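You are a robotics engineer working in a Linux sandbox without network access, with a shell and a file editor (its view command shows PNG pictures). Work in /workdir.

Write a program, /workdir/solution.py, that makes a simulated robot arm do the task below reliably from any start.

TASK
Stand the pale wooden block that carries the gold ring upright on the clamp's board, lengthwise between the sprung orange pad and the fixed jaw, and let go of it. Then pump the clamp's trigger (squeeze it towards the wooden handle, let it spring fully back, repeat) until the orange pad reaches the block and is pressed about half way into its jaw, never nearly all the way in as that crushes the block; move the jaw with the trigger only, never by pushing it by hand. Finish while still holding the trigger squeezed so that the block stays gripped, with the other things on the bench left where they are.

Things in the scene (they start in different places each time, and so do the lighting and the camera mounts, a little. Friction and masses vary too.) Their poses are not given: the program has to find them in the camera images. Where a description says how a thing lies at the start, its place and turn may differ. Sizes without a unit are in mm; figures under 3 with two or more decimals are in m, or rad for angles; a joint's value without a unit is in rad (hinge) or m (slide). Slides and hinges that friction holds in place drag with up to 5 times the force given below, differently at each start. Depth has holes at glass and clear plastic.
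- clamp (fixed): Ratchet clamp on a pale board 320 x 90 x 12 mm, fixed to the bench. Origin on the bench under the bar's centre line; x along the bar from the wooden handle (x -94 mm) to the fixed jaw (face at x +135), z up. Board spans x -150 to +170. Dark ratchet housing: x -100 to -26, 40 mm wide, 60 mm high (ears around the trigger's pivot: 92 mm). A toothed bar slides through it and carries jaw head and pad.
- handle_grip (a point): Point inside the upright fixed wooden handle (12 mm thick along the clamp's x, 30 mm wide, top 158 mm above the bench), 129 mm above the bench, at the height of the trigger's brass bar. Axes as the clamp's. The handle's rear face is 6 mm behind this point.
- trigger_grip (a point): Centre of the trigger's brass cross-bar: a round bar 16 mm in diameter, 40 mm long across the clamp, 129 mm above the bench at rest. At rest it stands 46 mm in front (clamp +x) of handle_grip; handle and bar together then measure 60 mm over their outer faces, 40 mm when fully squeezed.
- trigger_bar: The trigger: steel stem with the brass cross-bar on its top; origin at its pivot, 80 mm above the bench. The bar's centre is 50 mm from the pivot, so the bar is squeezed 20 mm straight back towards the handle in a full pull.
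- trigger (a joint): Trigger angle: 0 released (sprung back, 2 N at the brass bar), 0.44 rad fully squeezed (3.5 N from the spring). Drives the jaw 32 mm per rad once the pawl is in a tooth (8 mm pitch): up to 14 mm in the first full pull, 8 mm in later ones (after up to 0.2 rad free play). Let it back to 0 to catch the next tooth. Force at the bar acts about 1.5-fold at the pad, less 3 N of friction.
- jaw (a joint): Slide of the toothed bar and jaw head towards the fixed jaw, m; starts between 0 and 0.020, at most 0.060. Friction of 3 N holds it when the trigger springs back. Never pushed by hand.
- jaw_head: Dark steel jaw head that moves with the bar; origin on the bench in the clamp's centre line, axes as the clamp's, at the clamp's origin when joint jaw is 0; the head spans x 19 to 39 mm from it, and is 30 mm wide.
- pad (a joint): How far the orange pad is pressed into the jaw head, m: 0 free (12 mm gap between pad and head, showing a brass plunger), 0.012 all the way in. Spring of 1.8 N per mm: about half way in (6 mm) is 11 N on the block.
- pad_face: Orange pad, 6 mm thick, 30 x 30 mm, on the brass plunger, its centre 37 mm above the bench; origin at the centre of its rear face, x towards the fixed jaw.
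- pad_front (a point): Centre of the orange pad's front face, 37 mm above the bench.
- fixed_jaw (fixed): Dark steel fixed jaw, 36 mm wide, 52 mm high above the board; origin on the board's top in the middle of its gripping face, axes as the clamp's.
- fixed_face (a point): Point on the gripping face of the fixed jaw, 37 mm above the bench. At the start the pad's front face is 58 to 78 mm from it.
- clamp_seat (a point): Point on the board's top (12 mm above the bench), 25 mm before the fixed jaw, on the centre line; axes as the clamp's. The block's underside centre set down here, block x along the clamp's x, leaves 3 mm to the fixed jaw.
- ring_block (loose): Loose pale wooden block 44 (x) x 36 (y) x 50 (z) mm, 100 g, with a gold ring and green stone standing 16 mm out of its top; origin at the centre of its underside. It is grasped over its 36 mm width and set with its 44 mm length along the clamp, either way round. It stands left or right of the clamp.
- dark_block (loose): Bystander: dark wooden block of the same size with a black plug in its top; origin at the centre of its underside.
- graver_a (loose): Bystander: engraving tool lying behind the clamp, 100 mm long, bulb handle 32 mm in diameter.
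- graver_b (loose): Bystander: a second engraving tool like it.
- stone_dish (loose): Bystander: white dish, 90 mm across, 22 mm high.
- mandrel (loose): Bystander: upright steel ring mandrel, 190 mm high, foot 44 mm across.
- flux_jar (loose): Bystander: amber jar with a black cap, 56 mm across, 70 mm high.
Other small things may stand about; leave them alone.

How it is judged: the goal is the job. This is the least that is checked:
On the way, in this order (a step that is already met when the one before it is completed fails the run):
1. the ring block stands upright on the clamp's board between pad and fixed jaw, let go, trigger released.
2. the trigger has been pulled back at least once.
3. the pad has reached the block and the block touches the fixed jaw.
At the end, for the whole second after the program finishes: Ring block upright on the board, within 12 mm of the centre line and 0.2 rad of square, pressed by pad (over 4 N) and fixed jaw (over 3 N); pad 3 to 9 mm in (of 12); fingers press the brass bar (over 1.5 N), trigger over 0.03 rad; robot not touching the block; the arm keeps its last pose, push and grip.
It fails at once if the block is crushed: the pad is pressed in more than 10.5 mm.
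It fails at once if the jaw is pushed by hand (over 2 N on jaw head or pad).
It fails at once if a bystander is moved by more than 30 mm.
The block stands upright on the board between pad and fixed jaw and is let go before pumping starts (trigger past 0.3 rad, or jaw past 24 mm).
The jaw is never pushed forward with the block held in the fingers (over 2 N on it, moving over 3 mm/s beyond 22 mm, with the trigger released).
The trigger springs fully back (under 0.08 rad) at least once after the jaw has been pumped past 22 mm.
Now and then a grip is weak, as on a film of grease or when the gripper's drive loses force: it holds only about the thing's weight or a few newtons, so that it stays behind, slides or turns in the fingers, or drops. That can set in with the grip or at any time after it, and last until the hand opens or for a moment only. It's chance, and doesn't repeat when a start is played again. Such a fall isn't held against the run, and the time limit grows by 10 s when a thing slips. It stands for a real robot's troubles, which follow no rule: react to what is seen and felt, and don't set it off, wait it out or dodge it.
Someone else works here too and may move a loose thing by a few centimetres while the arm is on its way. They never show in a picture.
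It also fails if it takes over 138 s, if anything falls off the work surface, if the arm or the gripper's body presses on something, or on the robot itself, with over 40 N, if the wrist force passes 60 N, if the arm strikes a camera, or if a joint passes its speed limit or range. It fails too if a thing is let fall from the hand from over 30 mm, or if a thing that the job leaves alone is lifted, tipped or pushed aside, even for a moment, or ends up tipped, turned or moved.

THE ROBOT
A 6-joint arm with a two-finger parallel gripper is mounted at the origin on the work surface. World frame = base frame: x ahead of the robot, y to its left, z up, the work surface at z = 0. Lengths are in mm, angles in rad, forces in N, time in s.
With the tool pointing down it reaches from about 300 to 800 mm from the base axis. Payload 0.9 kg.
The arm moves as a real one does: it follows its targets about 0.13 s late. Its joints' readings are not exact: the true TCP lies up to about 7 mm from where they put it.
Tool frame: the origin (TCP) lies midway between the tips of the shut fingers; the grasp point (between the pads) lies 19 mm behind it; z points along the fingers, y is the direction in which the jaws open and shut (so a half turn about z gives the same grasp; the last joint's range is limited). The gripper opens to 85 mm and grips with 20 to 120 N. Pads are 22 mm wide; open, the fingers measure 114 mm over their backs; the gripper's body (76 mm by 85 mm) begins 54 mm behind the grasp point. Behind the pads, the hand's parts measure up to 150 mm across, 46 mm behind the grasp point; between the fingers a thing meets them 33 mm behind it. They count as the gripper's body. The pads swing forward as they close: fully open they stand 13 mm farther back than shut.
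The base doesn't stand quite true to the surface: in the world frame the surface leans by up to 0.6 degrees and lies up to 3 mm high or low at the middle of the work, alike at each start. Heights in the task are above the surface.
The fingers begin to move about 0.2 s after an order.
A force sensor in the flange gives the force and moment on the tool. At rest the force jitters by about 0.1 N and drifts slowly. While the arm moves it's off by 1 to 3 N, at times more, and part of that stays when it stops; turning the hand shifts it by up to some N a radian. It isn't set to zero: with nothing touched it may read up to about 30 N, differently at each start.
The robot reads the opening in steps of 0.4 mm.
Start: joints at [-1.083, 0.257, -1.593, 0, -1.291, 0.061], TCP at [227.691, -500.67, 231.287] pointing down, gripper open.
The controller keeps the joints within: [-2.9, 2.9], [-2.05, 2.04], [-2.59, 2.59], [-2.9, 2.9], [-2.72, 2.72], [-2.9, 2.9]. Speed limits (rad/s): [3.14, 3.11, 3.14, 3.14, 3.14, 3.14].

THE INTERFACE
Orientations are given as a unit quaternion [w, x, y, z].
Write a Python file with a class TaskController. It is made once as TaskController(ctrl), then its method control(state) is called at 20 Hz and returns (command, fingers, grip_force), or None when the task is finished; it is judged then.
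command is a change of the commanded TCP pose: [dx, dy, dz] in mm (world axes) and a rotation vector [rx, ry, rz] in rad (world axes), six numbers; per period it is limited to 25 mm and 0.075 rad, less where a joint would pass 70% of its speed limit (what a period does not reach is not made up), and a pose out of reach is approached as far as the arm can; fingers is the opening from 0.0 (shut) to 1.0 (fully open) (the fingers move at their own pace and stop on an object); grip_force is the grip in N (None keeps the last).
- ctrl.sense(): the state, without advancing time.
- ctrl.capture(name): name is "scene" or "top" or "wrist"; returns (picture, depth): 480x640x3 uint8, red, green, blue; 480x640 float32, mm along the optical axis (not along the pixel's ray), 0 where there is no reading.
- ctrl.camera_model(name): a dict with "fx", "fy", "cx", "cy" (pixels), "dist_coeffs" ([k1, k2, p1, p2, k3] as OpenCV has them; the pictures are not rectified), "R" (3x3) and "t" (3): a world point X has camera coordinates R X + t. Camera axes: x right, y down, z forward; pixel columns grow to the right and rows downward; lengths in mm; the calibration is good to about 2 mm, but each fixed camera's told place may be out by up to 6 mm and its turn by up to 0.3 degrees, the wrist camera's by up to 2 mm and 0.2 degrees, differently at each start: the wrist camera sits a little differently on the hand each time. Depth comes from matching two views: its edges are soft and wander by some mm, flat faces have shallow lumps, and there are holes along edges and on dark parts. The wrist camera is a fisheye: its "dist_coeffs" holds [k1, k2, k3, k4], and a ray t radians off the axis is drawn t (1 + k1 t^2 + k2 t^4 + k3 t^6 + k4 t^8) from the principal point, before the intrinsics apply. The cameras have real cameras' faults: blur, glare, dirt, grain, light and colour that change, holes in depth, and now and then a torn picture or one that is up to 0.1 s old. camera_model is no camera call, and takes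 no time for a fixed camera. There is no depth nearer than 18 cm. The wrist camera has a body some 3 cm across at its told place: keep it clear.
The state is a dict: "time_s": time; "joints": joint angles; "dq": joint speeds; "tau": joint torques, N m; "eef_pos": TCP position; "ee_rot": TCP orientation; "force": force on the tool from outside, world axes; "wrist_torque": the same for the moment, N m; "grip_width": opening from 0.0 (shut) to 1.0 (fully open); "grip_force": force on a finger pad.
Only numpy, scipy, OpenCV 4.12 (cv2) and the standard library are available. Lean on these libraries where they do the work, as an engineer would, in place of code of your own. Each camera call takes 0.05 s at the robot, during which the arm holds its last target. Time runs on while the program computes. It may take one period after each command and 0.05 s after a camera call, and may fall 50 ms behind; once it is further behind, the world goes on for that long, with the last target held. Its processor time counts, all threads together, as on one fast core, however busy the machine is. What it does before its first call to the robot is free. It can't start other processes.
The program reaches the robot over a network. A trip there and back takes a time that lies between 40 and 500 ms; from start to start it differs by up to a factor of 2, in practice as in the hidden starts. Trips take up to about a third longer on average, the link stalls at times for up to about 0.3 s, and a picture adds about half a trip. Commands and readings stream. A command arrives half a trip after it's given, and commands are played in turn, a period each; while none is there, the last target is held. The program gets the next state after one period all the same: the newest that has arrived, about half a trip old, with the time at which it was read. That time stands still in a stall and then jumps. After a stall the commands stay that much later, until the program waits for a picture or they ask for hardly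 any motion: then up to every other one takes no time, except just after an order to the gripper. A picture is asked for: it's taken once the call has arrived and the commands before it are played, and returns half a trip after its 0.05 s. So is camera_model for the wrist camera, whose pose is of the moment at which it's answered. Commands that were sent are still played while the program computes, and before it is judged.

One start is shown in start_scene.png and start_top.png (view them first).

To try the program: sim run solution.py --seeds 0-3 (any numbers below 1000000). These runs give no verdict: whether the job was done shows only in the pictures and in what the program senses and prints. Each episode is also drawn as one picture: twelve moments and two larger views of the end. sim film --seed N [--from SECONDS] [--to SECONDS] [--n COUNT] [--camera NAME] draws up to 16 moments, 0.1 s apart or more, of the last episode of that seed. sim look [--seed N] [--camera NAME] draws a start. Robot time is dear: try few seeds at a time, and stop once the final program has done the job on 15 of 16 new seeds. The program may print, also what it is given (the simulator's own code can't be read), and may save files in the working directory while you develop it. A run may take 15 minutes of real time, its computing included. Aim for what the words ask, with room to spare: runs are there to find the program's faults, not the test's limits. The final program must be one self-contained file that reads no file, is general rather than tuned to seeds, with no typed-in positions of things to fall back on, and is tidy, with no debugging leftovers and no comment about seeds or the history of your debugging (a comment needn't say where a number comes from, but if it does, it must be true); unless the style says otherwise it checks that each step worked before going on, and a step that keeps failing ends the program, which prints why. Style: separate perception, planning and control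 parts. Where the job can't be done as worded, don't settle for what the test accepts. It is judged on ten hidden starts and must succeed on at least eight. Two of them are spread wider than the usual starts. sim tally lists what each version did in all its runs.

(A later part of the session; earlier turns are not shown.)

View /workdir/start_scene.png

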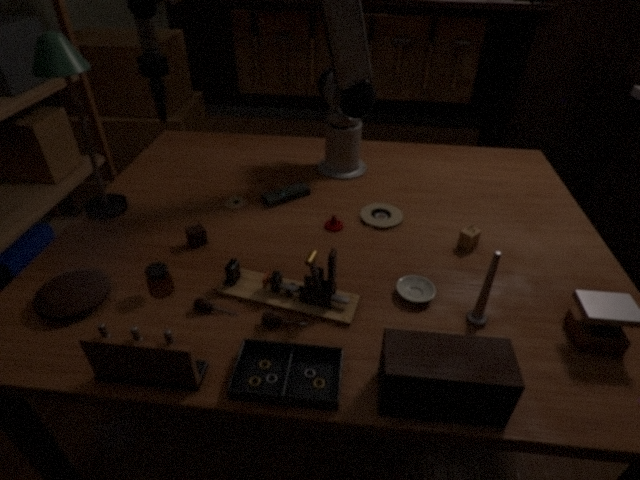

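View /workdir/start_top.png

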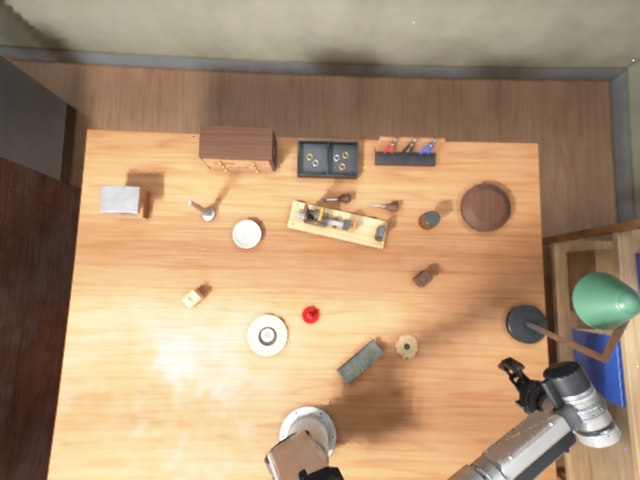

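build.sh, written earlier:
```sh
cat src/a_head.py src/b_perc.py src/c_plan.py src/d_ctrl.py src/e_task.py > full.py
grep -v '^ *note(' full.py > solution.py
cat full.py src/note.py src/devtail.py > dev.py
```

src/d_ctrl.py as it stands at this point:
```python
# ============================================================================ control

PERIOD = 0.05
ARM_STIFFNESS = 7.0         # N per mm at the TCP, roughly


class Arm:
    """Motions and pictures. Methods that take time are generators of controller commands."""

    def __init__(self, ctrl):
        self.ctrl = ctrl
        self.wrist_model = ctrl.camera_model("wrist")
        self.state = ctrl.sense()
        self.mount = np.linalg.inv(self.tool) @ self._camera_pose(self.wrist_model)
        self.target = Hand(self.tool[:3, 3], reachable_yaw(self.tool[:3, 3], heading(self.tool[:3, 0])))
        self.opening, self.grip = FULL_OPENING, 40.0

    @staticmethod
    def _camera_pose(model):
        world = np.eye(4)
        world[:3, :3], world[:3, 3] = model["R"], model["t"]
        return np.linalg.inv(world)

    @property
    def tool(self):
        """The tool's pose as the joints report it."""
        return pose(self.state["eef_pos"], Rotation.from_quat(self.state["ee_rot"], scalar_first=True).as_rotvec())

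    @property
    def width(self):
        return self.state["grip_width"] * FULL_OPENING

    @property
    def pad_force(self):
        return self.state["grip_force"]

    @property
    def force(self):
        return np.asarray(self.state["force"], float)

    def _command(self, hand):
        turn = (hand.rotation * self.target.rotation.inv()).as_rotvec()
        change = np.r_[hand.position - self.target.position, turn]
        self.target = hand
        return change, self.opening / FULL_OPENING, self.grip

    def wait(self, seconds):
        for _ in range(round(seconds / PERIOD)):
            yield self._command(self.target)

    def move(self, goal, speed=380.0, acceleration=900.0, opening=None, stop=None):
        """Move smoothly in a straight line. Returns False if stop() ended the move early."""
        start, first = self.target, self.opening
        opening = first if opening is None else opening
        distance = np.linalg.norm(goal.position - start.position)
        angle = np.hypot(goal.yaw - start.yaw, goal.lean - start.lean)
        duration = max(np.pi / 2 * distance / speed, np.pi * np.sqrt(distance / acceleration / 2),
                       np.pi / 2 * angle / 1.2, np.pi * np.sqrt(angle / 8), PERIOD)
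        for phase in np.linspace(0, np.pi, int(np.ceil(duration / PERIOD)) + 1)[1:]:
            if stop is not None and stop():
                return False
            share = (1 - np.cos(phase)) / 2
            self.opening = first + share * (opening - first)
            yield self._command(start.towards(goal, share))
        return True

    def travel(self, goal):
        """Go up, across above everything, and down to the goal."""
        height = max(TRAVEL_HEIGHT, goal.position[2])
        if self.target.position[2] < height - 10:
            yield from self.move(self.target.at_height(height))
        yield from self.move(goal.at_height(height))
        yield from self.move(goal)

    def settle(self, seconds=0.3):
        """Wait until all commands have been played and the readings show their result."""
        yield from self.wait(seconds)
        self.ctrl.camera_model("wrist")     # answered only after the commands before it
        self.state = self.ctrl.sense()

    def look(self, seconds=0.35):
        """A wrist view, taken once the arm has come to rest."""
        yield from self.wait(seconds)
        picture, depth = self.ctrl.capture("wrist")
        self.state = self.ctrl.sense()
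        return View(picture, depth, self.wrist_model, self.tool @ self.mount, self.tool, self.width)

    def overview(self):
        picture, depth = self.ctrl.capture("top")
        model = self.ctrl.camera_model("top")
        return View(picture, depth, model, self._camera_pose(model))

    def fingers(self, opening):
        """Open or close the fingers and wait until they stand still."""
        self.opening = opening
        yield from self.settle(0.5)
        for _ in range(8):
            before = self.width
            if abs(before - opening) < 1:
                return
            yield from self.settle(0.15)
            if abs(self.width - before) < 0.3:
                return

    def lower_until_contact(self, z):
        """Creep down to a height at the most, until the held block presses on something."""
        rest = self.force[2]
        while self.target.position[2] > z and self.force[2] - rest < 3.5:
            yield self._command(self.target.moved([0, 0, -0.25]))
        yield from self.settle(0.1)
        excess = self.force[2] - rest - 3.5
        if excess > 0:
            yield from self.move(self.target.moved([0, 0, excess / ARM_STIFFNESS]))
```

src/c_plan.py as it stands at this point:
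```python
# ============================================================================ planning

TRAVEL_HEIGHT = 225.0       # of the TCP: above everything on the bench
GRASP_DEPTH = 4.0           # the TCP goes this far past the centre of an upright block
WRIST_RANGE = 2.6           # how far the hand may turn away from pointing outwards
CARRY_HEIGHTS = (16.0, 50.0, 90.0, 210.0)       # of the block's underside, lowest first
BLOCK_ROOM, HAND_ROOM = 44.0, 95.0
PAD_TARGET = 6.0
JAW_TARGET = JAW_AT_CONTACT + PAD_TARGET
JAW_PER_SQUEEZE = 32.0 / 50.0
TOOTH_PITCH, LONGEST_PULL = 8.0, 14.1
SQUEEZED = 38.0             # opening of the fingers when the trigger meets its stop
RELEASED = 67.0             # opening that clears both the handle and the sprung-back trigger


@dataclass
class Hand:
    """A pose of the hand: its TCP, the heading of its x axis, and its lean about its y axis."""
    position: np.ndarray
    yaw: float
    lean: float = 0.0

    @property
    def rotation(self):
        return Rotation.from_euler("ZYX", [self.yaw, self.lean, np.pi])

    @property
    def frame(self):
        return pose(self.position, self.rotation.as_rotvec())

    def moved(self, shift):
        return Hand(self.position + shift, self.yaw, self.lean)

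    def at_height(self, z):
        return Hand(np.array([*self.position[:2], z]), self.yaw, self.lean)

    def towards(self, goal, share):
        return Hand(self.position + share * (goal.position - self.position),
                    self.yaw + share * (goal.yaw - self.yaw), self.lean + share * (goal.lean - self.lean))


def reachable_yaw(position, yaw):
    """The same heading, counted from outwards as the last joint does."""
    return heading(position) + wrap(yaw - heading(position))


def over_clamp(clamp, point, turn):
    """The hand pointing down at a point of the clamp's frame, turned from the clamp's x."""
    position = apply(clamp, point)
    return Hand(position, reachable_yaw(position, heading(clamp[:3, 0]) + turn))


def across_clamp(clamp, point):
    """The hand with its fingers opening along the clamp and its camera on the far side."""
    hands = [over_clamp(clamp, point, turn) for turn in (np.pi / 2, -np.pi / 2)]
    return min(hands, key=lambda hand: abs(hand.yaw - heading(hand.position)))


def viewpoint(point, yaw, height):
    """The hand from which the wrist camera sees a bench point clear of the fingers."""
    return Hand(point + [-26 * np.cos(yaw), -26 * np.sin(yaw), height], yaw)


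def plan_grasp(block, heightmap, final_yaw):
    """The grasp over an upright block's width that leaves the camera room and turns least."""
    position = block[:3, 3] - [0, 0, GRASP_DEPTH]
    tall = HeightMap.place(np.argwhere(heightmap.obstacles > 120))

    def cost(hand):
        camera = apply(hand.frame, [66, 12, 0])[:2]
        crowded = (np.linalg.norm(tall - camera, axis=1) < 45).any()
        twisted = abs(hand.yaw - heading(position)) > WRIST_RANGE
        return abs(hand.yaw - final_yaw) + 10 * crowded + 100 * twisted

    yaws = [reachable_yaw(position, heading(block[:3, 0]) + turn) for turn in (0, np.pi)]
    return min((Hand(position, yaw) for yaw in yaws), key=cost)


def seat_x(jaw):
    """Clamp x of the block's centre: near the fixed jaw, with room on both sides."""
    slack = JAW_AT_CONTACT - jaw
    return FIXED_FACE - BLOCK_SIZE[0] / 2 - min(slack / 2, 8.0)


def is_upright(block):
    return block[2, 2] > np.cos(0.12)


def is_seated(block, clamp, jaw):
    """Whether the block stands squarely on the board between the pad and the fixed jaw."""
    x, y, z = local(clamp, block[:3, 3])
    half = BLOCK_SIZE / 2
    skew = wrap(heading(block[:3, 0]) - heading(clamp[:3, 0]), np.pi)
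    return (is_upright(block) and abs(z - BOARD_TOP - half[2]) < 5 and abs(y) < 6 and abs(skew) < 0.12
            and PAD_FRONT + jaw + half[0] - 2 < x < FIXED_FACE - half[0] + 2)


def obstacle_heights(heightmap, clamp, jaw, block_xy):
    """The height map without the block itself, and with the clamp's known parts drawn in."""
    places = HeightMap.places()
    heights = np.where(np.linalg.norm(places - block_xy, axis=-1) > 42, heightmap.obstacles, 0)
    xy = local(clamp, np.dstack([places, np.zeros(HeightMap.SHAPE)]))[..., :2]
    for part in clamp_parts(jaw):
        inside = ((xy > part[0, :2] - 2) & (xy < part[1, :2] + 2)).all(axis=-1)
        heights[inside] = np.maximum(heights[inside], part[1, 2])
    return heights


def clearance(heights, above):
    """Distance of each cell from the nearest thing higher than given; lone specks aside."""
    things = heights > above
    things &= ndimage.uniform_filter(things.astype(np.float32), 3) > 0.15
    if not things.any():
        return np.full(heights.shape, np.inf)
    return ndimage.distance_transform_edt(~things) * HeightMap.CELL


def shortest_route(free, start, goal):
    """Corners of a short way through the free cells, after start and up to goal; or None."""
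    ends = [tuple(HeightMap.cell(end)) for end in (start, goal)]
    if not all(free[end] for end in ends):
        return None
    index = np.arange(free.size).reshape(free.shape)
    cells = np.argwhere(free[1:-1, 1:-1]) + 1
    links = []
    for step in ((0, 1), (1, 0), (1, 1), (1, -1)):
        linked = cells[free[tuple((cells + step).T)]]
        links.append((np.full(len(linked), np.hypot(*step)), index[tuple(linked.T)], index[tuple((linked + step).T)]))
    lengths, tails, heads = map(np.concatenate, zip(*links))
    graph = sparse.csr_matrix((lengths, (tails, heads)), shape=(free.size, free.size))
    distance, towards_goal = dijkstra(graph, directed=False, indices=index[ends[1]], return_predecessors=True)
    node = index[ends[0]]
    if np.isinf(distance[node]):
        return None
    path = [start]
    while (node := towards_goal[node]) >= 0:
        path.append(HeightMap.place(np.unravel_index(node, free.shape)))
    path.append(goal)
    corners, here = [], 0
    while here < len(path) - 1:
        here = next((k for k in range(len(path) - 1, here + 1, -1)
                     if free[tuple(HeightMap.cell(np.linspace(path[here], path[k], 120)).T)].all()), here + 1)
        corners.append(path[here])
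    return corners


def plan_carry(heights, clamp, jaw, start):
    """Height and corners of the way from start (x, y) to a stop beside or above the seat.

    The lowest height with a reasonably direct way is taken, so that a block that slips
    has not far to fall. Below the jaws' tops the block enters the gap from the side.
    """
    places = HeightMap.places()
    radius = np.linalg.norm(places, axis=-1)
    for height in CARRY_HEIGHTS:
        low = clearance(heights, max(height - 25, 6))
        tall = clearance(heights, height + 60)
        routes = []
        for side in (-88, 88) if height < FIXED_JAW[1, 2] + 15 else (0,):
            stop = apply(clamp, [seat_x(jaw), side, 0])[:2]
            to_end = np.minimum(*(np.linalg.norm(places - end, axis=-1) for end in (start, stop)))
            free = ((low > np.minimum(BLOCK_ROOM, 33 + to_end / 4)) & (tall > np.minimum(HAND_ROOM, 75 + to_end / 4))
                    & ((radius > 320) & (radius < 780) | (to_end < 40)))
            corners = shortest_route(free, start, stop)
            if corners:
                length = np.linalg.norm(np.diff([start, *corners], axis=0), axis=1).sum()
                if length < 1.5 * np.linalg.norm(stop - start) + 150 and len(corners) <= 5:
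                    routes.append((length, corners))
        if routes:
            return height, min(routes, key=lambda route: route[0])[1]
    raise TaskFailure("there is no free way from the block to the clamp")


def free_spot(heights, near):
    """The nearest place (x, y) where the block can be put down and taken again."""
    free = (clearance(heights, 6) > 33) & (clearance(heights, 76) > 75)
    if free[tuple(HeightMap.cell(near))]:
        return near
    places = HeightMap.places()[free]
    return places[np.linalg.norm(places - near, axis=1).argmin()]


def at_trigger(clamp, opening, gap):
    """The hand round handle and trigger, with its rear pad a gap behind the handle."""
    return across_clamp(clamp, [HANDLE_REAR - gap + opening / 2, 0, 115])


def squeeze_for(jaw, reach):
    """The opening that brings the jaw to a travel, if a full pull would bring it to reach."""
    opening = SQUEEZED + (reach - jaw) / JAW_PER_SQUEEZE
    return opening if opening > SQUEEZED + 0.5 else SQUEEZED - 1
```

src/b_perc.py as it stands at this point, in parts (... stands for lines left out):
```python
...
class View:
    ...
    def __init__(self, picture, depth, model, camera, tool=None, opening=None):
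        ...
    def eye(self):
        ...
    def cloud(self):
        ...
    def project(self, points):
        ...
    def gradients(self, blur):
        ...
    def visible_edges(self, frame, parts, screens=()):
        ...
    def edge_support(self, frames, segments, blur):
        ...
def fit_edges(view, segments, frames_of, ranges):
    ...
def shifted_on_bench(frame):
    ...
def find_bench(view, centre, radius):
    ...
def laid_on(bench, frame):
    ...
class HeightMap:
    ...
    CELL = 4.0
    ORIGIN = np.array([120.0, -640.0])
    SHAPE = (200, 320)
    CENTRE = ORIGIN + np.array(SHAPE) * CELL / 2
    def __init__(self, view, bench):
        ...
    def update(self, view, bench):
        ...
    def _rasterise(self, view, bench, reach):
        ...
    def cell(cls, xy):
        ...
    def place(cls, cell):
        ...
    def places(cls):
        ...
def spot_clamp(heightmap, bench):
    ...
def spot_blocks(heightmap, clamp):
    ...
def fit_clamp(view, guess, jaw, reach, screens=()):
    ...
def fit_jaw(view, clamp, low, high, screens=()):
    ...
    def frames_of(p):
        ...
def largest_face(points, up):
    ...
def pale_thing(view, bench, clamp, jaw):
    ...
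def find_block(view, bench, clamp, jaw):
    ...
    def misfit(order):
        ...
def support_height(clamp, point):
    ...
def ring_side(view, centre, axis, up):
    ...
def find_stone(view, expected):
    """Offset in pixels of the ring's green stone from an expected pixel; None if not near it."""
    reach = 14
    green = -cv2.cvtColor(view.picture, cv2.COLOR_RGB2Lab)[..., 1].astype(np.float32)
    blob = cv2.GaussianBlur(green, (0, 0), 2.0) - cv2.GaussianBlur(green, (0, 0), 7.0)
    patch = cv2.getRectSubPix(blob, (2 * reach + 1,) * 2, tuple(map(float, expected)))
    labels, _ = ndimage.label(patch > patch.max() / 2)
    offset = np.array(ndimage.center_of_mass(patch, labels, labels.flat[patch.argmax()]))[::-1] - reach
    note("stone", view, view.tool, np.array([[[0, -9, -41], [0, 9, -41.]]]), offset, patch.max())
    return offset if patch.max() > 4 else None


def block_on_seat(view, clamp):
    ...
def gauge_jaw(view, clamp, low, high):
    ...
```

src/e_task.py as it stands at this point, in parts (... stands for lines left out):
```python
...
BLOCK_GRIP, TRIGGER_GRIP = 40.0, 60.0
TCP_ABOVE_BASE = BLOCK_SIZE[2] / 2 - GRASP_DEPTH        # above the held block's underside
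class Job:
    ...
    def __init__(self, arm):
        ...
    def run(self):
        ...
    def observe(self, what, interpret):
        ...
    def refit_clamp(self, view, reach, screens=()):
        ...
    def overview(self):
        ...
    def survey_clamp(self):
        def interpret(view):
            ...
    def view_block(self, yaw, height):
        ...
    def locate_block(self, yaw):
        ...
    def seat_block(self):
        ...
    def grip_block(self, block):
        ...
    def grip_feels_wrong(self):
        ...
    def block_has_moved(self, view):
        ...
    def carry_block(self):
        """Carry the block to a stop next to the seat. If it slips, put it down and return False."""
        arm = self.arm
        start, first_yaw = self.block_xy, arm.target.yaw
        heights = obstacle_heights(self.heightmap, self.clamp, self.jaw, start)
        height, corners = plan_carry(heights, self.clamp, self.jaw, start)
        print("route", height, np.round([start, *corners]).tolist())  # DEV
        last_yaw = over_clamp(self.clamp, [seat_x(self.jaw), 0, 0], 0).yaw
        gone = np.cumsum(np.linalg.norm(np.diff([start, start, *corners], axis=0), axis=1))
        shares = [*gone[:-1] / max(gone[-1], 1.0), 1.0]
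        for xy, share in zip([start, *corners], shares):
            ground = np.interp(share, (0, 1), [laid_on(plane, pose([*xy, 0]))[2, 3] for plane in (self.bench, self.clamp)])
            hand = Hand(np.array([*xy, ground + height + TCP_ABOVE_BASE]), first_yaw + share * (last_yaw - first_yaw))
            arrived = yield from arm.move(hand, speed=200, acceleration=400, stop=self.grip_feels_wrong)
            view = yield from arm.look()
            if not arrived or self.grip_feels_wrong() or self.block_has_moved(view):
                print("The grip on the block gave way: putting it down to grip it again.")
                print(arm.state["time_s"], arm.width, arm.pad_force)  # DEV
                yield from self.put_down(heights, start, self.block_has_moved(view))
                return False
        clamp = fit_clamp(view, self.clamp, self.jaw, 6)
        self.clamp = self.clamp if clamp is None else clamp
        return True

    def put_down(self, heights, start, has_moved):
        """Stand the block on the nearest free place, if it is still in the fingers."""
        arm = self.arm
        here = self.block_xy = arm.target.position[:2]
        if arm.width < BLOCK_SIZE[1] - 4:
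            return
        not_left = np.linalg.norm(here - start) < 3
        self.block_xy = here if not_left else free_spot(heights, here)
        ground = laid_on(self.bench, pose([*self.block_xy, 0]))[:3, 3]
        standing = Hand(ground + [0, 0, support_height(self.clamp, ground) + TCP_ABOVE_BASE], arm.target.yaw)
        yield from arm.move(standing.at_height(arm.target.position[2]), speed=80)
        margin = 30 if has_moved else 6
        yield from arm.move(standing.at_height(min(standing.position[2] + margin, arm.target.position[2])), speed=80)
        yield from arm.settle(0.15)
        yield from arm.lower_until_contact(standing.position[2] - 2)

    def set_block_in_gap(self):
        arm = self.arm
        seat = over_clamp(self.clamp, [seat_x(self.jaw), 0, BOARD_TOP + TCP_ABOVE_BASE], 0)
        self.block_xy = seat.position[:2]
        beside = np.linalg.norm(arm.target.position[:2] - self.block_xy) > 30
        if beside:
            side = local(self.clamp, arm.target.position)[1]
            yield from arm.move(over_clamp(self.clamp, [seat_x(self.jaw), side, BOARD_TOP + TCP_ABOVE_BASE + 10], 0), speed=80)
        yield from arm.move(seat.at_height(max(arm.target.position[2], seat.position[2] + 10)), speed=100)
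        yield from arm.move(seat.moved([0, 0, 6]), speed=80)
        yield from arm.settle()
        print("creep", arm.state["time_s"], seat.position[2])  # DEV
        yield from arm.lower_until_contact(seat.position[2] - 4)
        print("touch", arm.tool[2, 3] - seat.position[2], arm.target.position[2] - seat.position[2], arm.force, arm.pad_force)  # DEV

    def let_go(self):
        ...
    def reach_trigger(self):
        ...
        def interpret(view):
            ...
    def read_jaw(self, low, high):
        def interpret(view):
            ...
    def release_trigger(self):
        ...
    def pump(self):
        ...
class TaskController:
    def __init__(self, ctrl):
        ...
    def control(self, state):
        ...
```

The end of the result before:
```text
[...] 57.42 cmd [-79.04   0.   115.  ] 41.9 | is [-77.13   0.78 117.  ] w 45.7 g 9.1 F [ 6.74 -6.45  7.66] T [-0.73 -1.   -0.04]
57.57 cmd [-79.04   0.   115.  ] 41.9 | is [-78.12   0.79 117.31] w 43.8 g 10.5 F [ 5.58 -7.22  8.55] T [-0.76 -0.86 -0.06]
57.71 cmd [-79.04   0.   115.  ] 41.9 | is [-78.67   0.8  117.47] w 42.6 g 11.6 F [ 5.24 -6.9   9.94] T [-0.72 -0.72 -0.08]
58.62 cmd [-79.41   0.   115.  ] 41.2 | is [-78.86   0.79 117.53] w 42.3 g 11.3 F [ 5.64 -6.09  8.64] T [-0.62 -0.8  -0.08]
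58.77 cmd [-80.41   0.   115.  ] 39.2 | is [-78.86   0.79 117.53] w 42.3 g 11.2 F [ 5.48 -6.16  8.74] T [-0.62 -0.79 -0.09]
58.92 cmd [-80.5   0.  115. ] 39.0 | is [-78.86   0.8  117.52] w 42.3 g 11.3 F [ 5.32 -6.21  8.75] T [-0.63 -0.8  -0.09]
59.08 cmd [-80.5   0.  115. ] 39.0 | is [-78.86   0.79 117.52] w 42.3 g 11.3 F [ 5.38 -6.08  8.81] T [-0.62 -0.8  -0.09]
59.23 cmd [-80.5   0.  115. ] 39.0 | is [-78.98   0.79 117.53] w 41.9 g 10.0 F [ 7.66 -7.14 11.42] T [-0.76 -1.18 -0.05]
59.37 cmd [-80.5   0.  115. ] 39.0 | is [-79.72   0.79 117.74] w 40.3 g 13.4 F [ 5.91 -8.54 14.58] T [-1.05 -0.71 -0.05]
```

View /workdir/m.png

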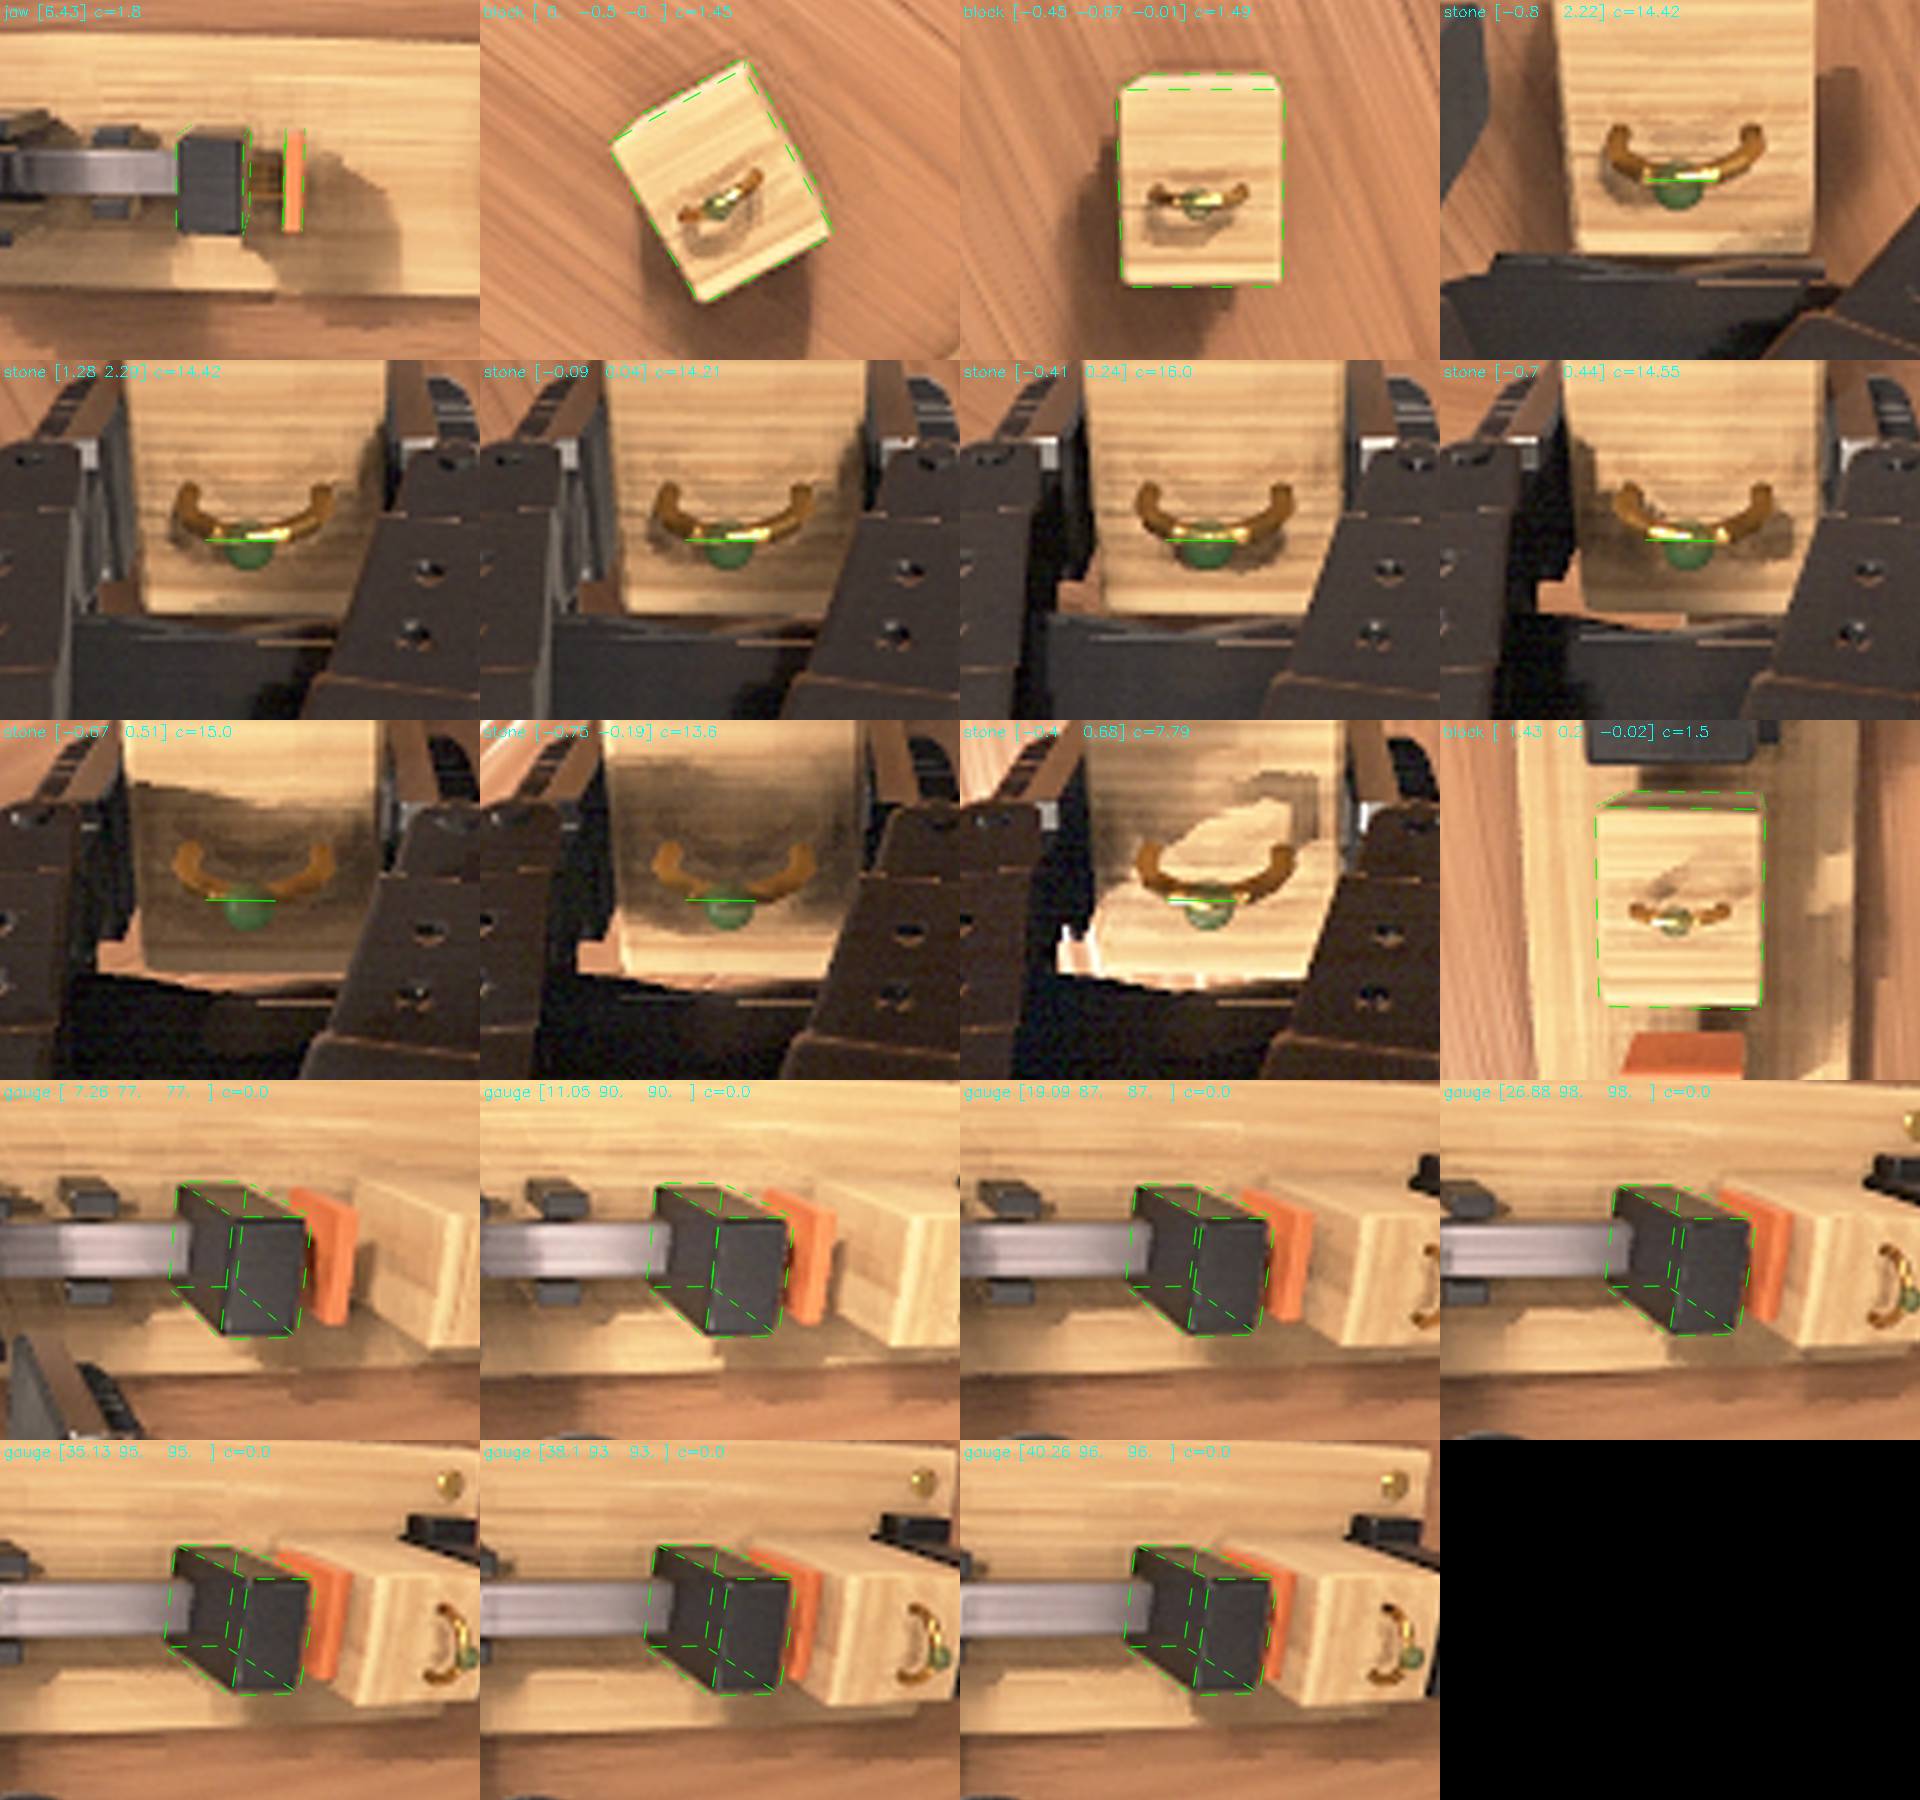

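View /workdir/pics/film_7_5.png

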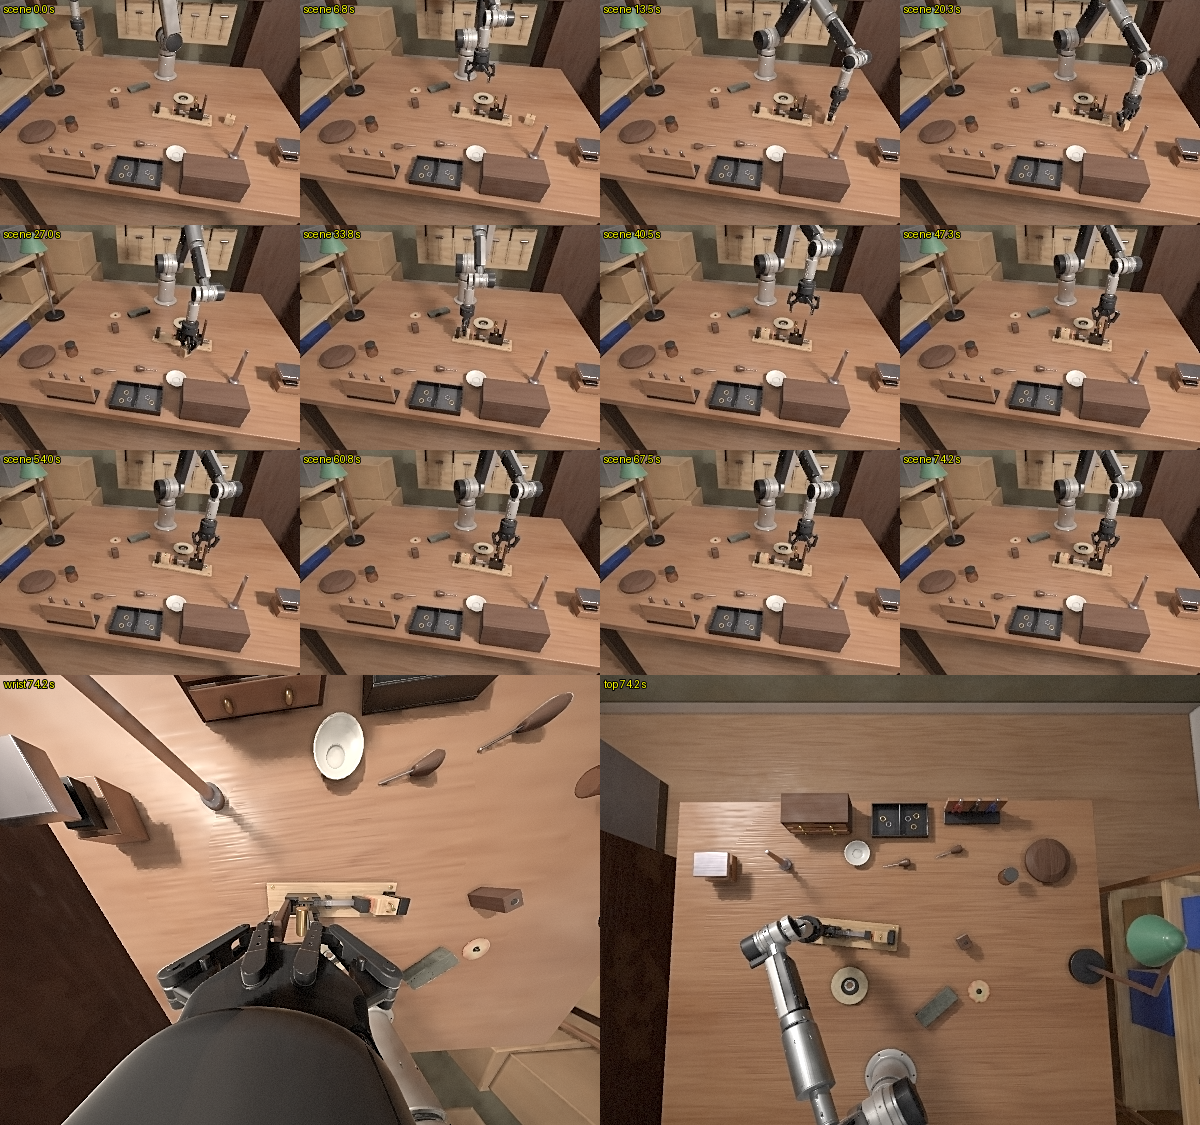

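```bash
cd /workdir; python3 - <<'E'
def sub(f,a,b):
    s=open(f).read(); assert a in s,(f,a); open(f,'w').write(s.replace(a,b))
d=open('src/d_ctrl.py').read()
i=d.index('    def lower_until_contact')
d=d[:i]+'''    def lower_until_contact(self, z, step):
        """Go down to a height at the most, until the held block presses on something.

        The force is read after each step, since readings lag too much to stop a motion.
        """
        rest = self.force[2]
        while self.target.position[2] > z and self.force[2] - rest < 3:
            yield from self.move(self.target.moved([0, 0, -step]))
            yield from self.settle(0.15)


'''
d=d.replace("ARM_STIFFNESS = 7.0         # N per mm at the TCP, roughly\n","")
d=d.replace('''        self.state = self.ctrl.sense()
        return View(''','''        self.state = self.ctrl.sense()
        if np.linalg.norm(self.tool[:3, 3] - self.target.position) > 8:     # a command was cut short
            self.target = self.measured()
        return View(''')
d=d.replace("self.target = Hand(self.tool[:3, 3], reachable_yaw(self.tool[:3, 3], heading(self.tool[:3, 0])))","self.target = self.measured()")
d=d.replace('''    def _command(self''','''    def measured(self):
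        return Hand(self.tool[:3, 3], reachable_yaw(self.tool[:3, 3], heading(self.tool[:3, 0])))

    def _command(self''')
open('src/d_ctrl.py','w').write(d)
sub('src/c_plan.py',"    path.append(goal)\n","    path[max(len(path) - 1, 1):] = [goal]\n")
sub('src/c_plan.py','''    return across_clamp(clamp, [HANDLE_REAR - gap + opening / 2, 0, 115])''','''    height = np.interp(opening, (SQUEEZED, RELEASED), (118.5, 114.5))    # closing pads swing forward
    return across_clamp(clamp, [HANDLE_REAR - gap + opening / 2, 0, height])''')
sub('src/b_perc.py','''    reach = 14
    green = -cv2.cvtColor(view.picture, cv2.COLOR_RGB2Lab)[..., 1].astype(np.float32)
    blob = cv2.GaussianBlur(green, (0, 0), 2.0) - cv2.GaussianBlur(green, (0, 0), 7.0)
''','''    reach = 20
    green = 128 - cv2.cvtColor(view.picture, cv2.COLOR_RGB2Lab)[..., 1].astype(np.float32)
    green = cv2.GaussianBlur(green, (0, 0), 2.0)
    blob = np.minimum(green - cv2.GaussianBlur(green, (0, 0), 7.0), green + 4)
''')
t='src/e_task.py'
sub(t,'''            hand = Hand(np.array([*xy, ground + height + TCP_ABOVE_BASE]),''','''            underside = ground + (max(height, BOARD_TOP + 10) if share == 1 else height)
            hand = Hand(np.array([*xy, underside + TCP_ABOVE_BASE]),''')
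sub(t,"standing.position[2] - 2)","standing.position[2] - 1, step=2.0)")
s=open(t).read(); i=s.index("        beside = np.linalg"); j=s.index('        print("touch"')
s=s[:i]+'''        yield from arm.move(seat.at_height(arm.target.position[2]), speed=100)
        if arm.target.position[2] > seat.position[2] + 30:
            yield from arm.move(seat.moved([0, 0, 24]), speed=80)
        if not self.block_has_moved((yield from arm.look())):
            yield from arm.move(seat.moved([0, 0, 4.5]), speed=60)
            yield from arm.settle()
        yield from arm.lower_until_contact(seat.position[2] - 3, step=1.5)
'''+s[j:]
open(t,'w').write(s)
E
sh build.sh; sim run dev.py --seeds 6-11 > out.txt; grep -v -e '^        clamp' -e '^        gauge' out.txt
```

```text
seed 6: ran (72.74 s, 1.94 s of it while the program computed)
  peaks (forces smoothed over 0.04 s; joint_speed as a share of its limit): {'wrist_N': 12.31, 'joint_speed': 0.3}
  printed:
        jaw 6.24 1.6
        block [-0.51 -0.18  0.01 39.64 32.28  5.63  0.    1.    2.  ] 1.45
        block [-0.4  -0.27  0.   39.61 32.23  5.84  0.    1.    2.  ] 1.46
        stone [0.48 0.54] 8.8
        stone [0.63 0.7 ] 9.94
    grip 35.345667447306795 42.27555513381958 17.025
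    route 16.0 [[517.0, 469.0], [626.0, 202.0], [626.0, 86.0], [585.0, -41.0]]
        stone [0.1  0.02] 10.47
        stone [0.5  1.37] 6.28
        stone [1.22 1.1 ] 5.75
        stone [0.88 0.33] 5.64
        stone [0.96 0.31] 5.44
    touch 1.1313346652488327 0.0 [-1.95  7.37  9.97] 42.26944148540497
        block [ 1.09  1.58 -0.03 39.8  32.12  5.81  0.    1.    2.  ] 1.39
    seated [104.89  -1.52  36.63] 105.0 35.325
    46.4 cmd 37.0 w 37.3 jaw 10.05 g 14.4 [ -4.45 -11.23   6.62]
    52.3 cmd 37.0 w 37.3 jaw 17.93 g 14.0 [ -4.16 -14.79   9.33]
    58.2 cmd 37.0 w 37.3 jaw 26.05 g 14.0 [ -3.51 -15.13   7.49]
    64.1 cmd 37.0 w 37.3 jaw 33.97 g 14.1 [ -3.1  -15.01   8.89]
    69.5 cmd 42.6 w 43.0 jaw 37.80 g 15.1 [ -5.74 -14.23   7.44]
    71.1 cmd 39.6 w 40.0 jaw 39.93 g 15.3 [ -2.83 -14.98   7.15]
    Done: the pad is 5.9 mm in and the trigger is held.
    saved data/r215755_286.pkl
seed 7: ran (68.81 s, 1.94 s of it while the program computed)
  peaks (forces smoothed over 0.04 s; joint_speed as a share of its limit): {'wrist_N': 15.17, 'joint_speed': 0.37}
  printed:
        jaw -0.08 1.74
        block [ 0.48  1.12  0.01 32.91 40.64  3.63  1.    0.    2.  ] 1.4
        block [ 1.38 -0.63  0.04 33.25 39.91  4.04  1.    0.    2.  ] 1.55
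        stone [-2.11  1.55] 14.92
        stone [0.22 1.55] 15.65
    grip 35.345667447306795 41.99721872806549 19.1333
    route 16.0 [[575.0, -422.0], [646.0, -22.0], [646.0, 15.0]]
        stone [ 0.01 -0.24] 14.71
        stone [-0.26  0.26] 10.4
        stone [-0.4   0.28] 10.36
        stone [-0.24  0.61] 10.55
    touch 1.993145004867138 0.0 [-0.46 -8.55 13.36] 42.37696051597595
        block [ 1.52  0.43  0.   39.64 33.29  4.23  0.    1.    2.  ] 1.37
    seated [104.53  -0.63  36.89] 105.0 33.625
    44.0 cmd 37.0 w 37.3 jaw 10.46 g 14.2 [ 8.65 -4.51 10.64]
    49.6 cmd 37.0 w 37.3 jaw 18.38 g 14.0 [ 9.44 -4.29 10.63]
    55.1 cmd 37.0 w 37.3 jaw 26.16 g 14.0 [ 9.97 -4.54  9.88]
    60.7 cmd 37.0 w 37.3 jaw 33.51 g 14.0 [10.1  -4.05 10.18]
    65.8 cmd 41.9 w 42.3 jaw 37.87 g 13.4 [ 9.78 -3.37 10.29]
    67.2 cmd 38.9 w 39.2 jaw 40.14 g 14.7 [10.02 -3.94 10.23]
    Done: the pad is 6.1 mm in and the trigger is held.
    saved data/r215752_190.pkl
seed 8: ran (96.52 s, 2.29 s of it while the program computed)
  peaks (forces smoothed over 0.04 s; joint_speed as a share of its limit): {'wrist_N': 23.36, 'joint_speed': 0.37}; upsets: ['ring_block was moved 16 mm at 9.4 s']
  printed:
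        jaw 14.98 1.9
        block [-0.03  0.06  0.   32.64 39.71  5.31  1.    0.    2.  ] 1.57
        block [-0.36  0.91  0.01 32.94 40.19  4.42  1.    0.    2.  ] 1.51
        stone [-0.55  1.35] 6.71
        stone [-0.86  0.99] 6.94
    grip 35.345667447306795 41.322296261787415 18.55
    route 16.0 [[452.0, 281.0], [430.0, 150.0], [430.0, 110.0], [438.0, 70.0], [484.0, -51.0]]
        stone [ 0.04 -0.11] 7.05
        stone [ 0.08 -0.12] 6.87
        stone [  5.69 -16.83] 6.46
    The grip on the block gave way: putting it down to grip it again.
    24.5583 35.345667447306795 39.826034903526306
        stone [  5.69 -16.83] 6.46
        block [ 0.5   0.7   0.04 32.11 38.68  6.96  1.    0.    2.  ] 1.49
        block [ 0.28  0.97  0.   32.99 39.39  5.48  1.    0.    2.  ] 1.51
        stone [-16.71  -6.42] 6.13
        block [ 0.25  1.43  0.01 32.74 39.66  5.27  1.    0.    2.  ] 1.5
        block [-0.38  1.48  0.   32.08 39.41  6.29  1.    0.    2.  ] 1.52
        stone [-1.88  0.89] 5.69
        stone [-0.93  0.71] 6.34
    grip 35.345667447306795 40.489270091056824 50.1333
    route 16.0 [[429.0, 110.0], [484.0, -51.0]]
        stone [0.01 0.21] 6.9
        stone [0.78 0.02] 6.32
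        stone [1.04 0.  ] 7.43
    touch 0.03839927477927674 -1.5 [-3.21  2.4  17.25] 41.350868940353394
        block [-0.45  0.93  0.   32.16 39.09  6.6   1.    0.    2.  ] 1.25
    seated [106.46  -0.77  36.59] 105.0 64.2917
    75.5 cmd 37.0 w 37.3 jaw 18.15 g 13.9 [ 6.96  5.35 14.4 ]
    81.5 cmd 37.0 w 37.3 jaw 25.50 g 13.7 [ 4.28  3.97 17.14]
    87.5 cmd 37.0 w 37.3 jaw 32.84 g 14.1 [ 5.3   3.5  21.05]
    93.2 cmd 40.9 w 41.1 jaw 38.89 g 13.9 [ 5.    4.86 16.37]
    94.8 cmd 39.4 w 39.6 jaw 39.58 g 14.1 [ 6.    4.38 16.38]
    Done: the pad is 5.6 mm in and the trigger is held.
    saved data/r215782_23.pkl
seed 9: ran (61.56 s, 2.25 s of it while the program computed)
  peaks (forces smoothed over 0.04 s; joint_speed as a share of its limit): {'wrist_N': 12.14, 'joint_speed': 0.3}; upsets: ['ring_block was moved 22 mm at 9.7 s']
  printed:
        jaw 19.6 1.96
        block [-1.28 -0.29  0.01 39.33 32.67  5.18  0.    1.    2.  ] 1.55
        block [ 0.41 -0.39  0.01 40.39 32.4   4.41  0.    1.    2.  ] 1.44
        stone [0.44 2.7 ] 5.75
        stone [1.8 2.2] 7.32
    grip 35.345667447306795 41.7451411485672 17.5167
    route 16.0 [[482.0, 311.0], [486.0, 62.0], [494.0, 26.0], [538.0, -94.0]]
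        stone [-0.04  0.  ] 7.2
        stone [-0.52 -0.54] 7.59
        stone [-0.48 -1.12] 6.32
        stone [-0.12  0.08] 4.34
        stone [-0.06  0.29] 4.2
    touch 1.8139485535744626 0.0 [-5.96 -2.64  4.02] 41.277626752853394
        block [-0.3   0.75 -0.01 32.39 39.94  4.78  1.    0.    2.  ] 1.47
    seated [105.97  -0.58  36.92] 105.8015625 35.45
    46.7 cmd 37.0 w 37.3 jaw 27.27 g 14.3 [ 0.83 -7.92  1.02]
    52.7 cmd 37.0 w 37.3 jaw 34.57 g 14.6 [-0.55 -7.68  3.48]
    58.1 cmd 43.6 w 43.8 jaw 38.22 g 12.1 [ 1.45 -8.72 -6.3 ]
    59.8 cmd 41.0 w 41.1 jaw 39.56 g 13.6 [ 1.29 -9.48 -6.22]
    Done: the pad is 5.6 mm in and the trigger is held.
    saved data/r215742_313.pkl
seed 10: ran (83.98 s, 2.65 s of it while the program computed)
  peaks (forces smoothed over 0.04 s; joint_speed as a share of its limit): {'wrist_N': 15.56, 'joint_speed': 0.37}
  printed:
        jaw 5.35 1.66
        block [-0.92  0.47 -0.01 39.95 33.03  4.14  0.    1.    2.  ] 1.47
        block [ 0.72  0.96 -0.04 39.57 32.83  4.87  0.    1.    2.  ] 1.59
        stone [-1.36  1.9 ] 8.04
        stone [-0.58  1.8 ] 8.95
    grip 35.72985948477752 15.212196707725525 18.825
    route 16.0 [[470.0, -305.0], [438.0, -122.0], [454.0, -62.0], [456.0, -59.0]]
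    The grip on the block gave way: putting it down to grip it again.
    19.8917 35.72985948477752 10.29947429895401
        stone [0.13 0.38] 8.98
        block [ 0.64  1.37  0.01 39.46 31.38  6.34  0.    1.    2.  ] 1.54
        block [ 1.15  1.36  0.   39.05 32.13  5.93  0.    1.    2.  ] 1.57
        stone [-1.72  2.53] 9.4
        stone [-0.93  2.43] 9.58
    grip 35.345667447306795 41.363012194633484 30.3417
    route 16.0 [[469.0, -306.0], [438.0, -122.0], [454.0, -62.0], [456.0, -59.0]]
        stone [-0.14 -0.04] 9.06
        stone [-0.64  0.63] 5.08
        stone [-0.58  0.74] 5.28
        stone [-0.53  0.96] 5.38
        stone [-0.65  0.7 ] 5.07
    touch 1.4081906211659252 0.0 [ 1.66 11.68 15.33] 41.04873061180115
        block [ 1.11  0.73  0.02 39.59 31.92  5.65  0.    1.    2.  ] 1.39
    seated [105.74   0.94  36.93] 105.0 45.9417
    56.6 cmd 37.0 w 37.3 jaw 10.06 g 13.9 [-0.22 -0.66 13.67]
    62.4 cmd 37.0 w 37.3 jaw 18.16 g 14.0 [-1.58 -2.21 11.09]
    68.2 cmd 37.0 w 37.3 jaw 26.98 g 14.1 [-2.5  -2.35 11.09]
    74.0 cmd 37.0 w 37.3 jaw 33.95 g 14.1 [-2.14 -3.98 15.41]
    79.3 cmd 42.6 w 43.0 jaw 37.62 g 12.7 [-2.65 -3.21 14.49]
    80.9 cmd 39.3 w 39.6 jaw 39.46 g 14.5 [-2.19 -0.77 11.39]
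    82.3 cmd 38.7 w 39.2 jaw 39.83 g 14.7 [-2.54 -1.05 10.02]
    Done: the pad is 5.8 mm in and the trigger is held.
    saved data/r215855_250.pkl
seed 11: ran (69.48 s, 2.41 s of it while the program computed)
  peaks (forces smoothed over 0.04 s; joint_speed as a share of its limit): {'wrist_N': 17.54, 'joint_speed': 0.32}
  printed:
        jaw 4.11 1.56
        block [-0.18  0.34 -0.   32.41 40.33  4.24  1.    0.    2.  ] 1.49
        block [ 0.12  0.56  0.01 32.43 39.84  4.75  1.    0.    2.  ] 1.52
        stone [1.39 5.65] 8.4
        stone [1.11 1.39] 12.65
    grip 35.345667447306795 41.42001450061798 16.1833
    route 16.0 [[627.0, -266.0], [486.0, -189.0]]
        stone [0.11 0.15] 12.49
        stone [0.22 0.26] 9.47
        stone [0.35 0.12] 9.41
    touch 1.7424525916816442 0.0 [-8.17  5.61 14.13] 42.75347113609314
        block [ 0.84  0.1  -0.   39.78 33.07  4.15  0.    1.    2.  ] 1.36
    seated [104.04  -2.17  37.03] 105.0 28.9333
    40.0 cmd 37.0 w 37.3 jaw 10.93 g 16.0 [-3.7  -7.12  3.01]
    45.9 cmd 37.0 w 37.3 jaw 18.62 g 16.2 [-4.08 -8.7   3.24]
    51.9 cmd 37.0 w 37.3 jaw 26.88 g 15.9 [-2.97 -8.85  5.17]
    57.8 cmd 37.0 w 37.3 jaw 34.42 g 16.0 [-3.27 -8.67  5.55]
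    63.1 cmd 43.3 w 43.8 jaw 38.07 g 15.6 [-4.09 -9.03  6.42]
    64.8 cmd 40.8 w 41.1 jaw 39.20 g 16.3 [-2.34 -8.28  4.68]
    66.3 cmd 39.9 w 40.3 jaw 39.25 g 16.5 [-1.87 -7.81  4.09]
    67.8 cmd 39.2 w 39.6 jaw 39.56 g 16.9 [-2.11 -7.4   3.72]
    Done: the pad is 5.6 mm in and the trigger is held.
    saved data/r215842_489.pkl
seed 6 drawn, picture: /workdir/pics/film_13_6.png
seed 7 drawn, picture: /workdir/pics/film_13_7.png
seed 8 drawn, picture: /workdir/pics/film_13_8.png
seed 9 drawn, picture: /workdir/pics/film_13_9.png
seed 10 drawn, picture: /workdir/pics/film_13_10.png
seed 11 drawn, picture: /workdir/pics/film_13_11.png
6 run
```

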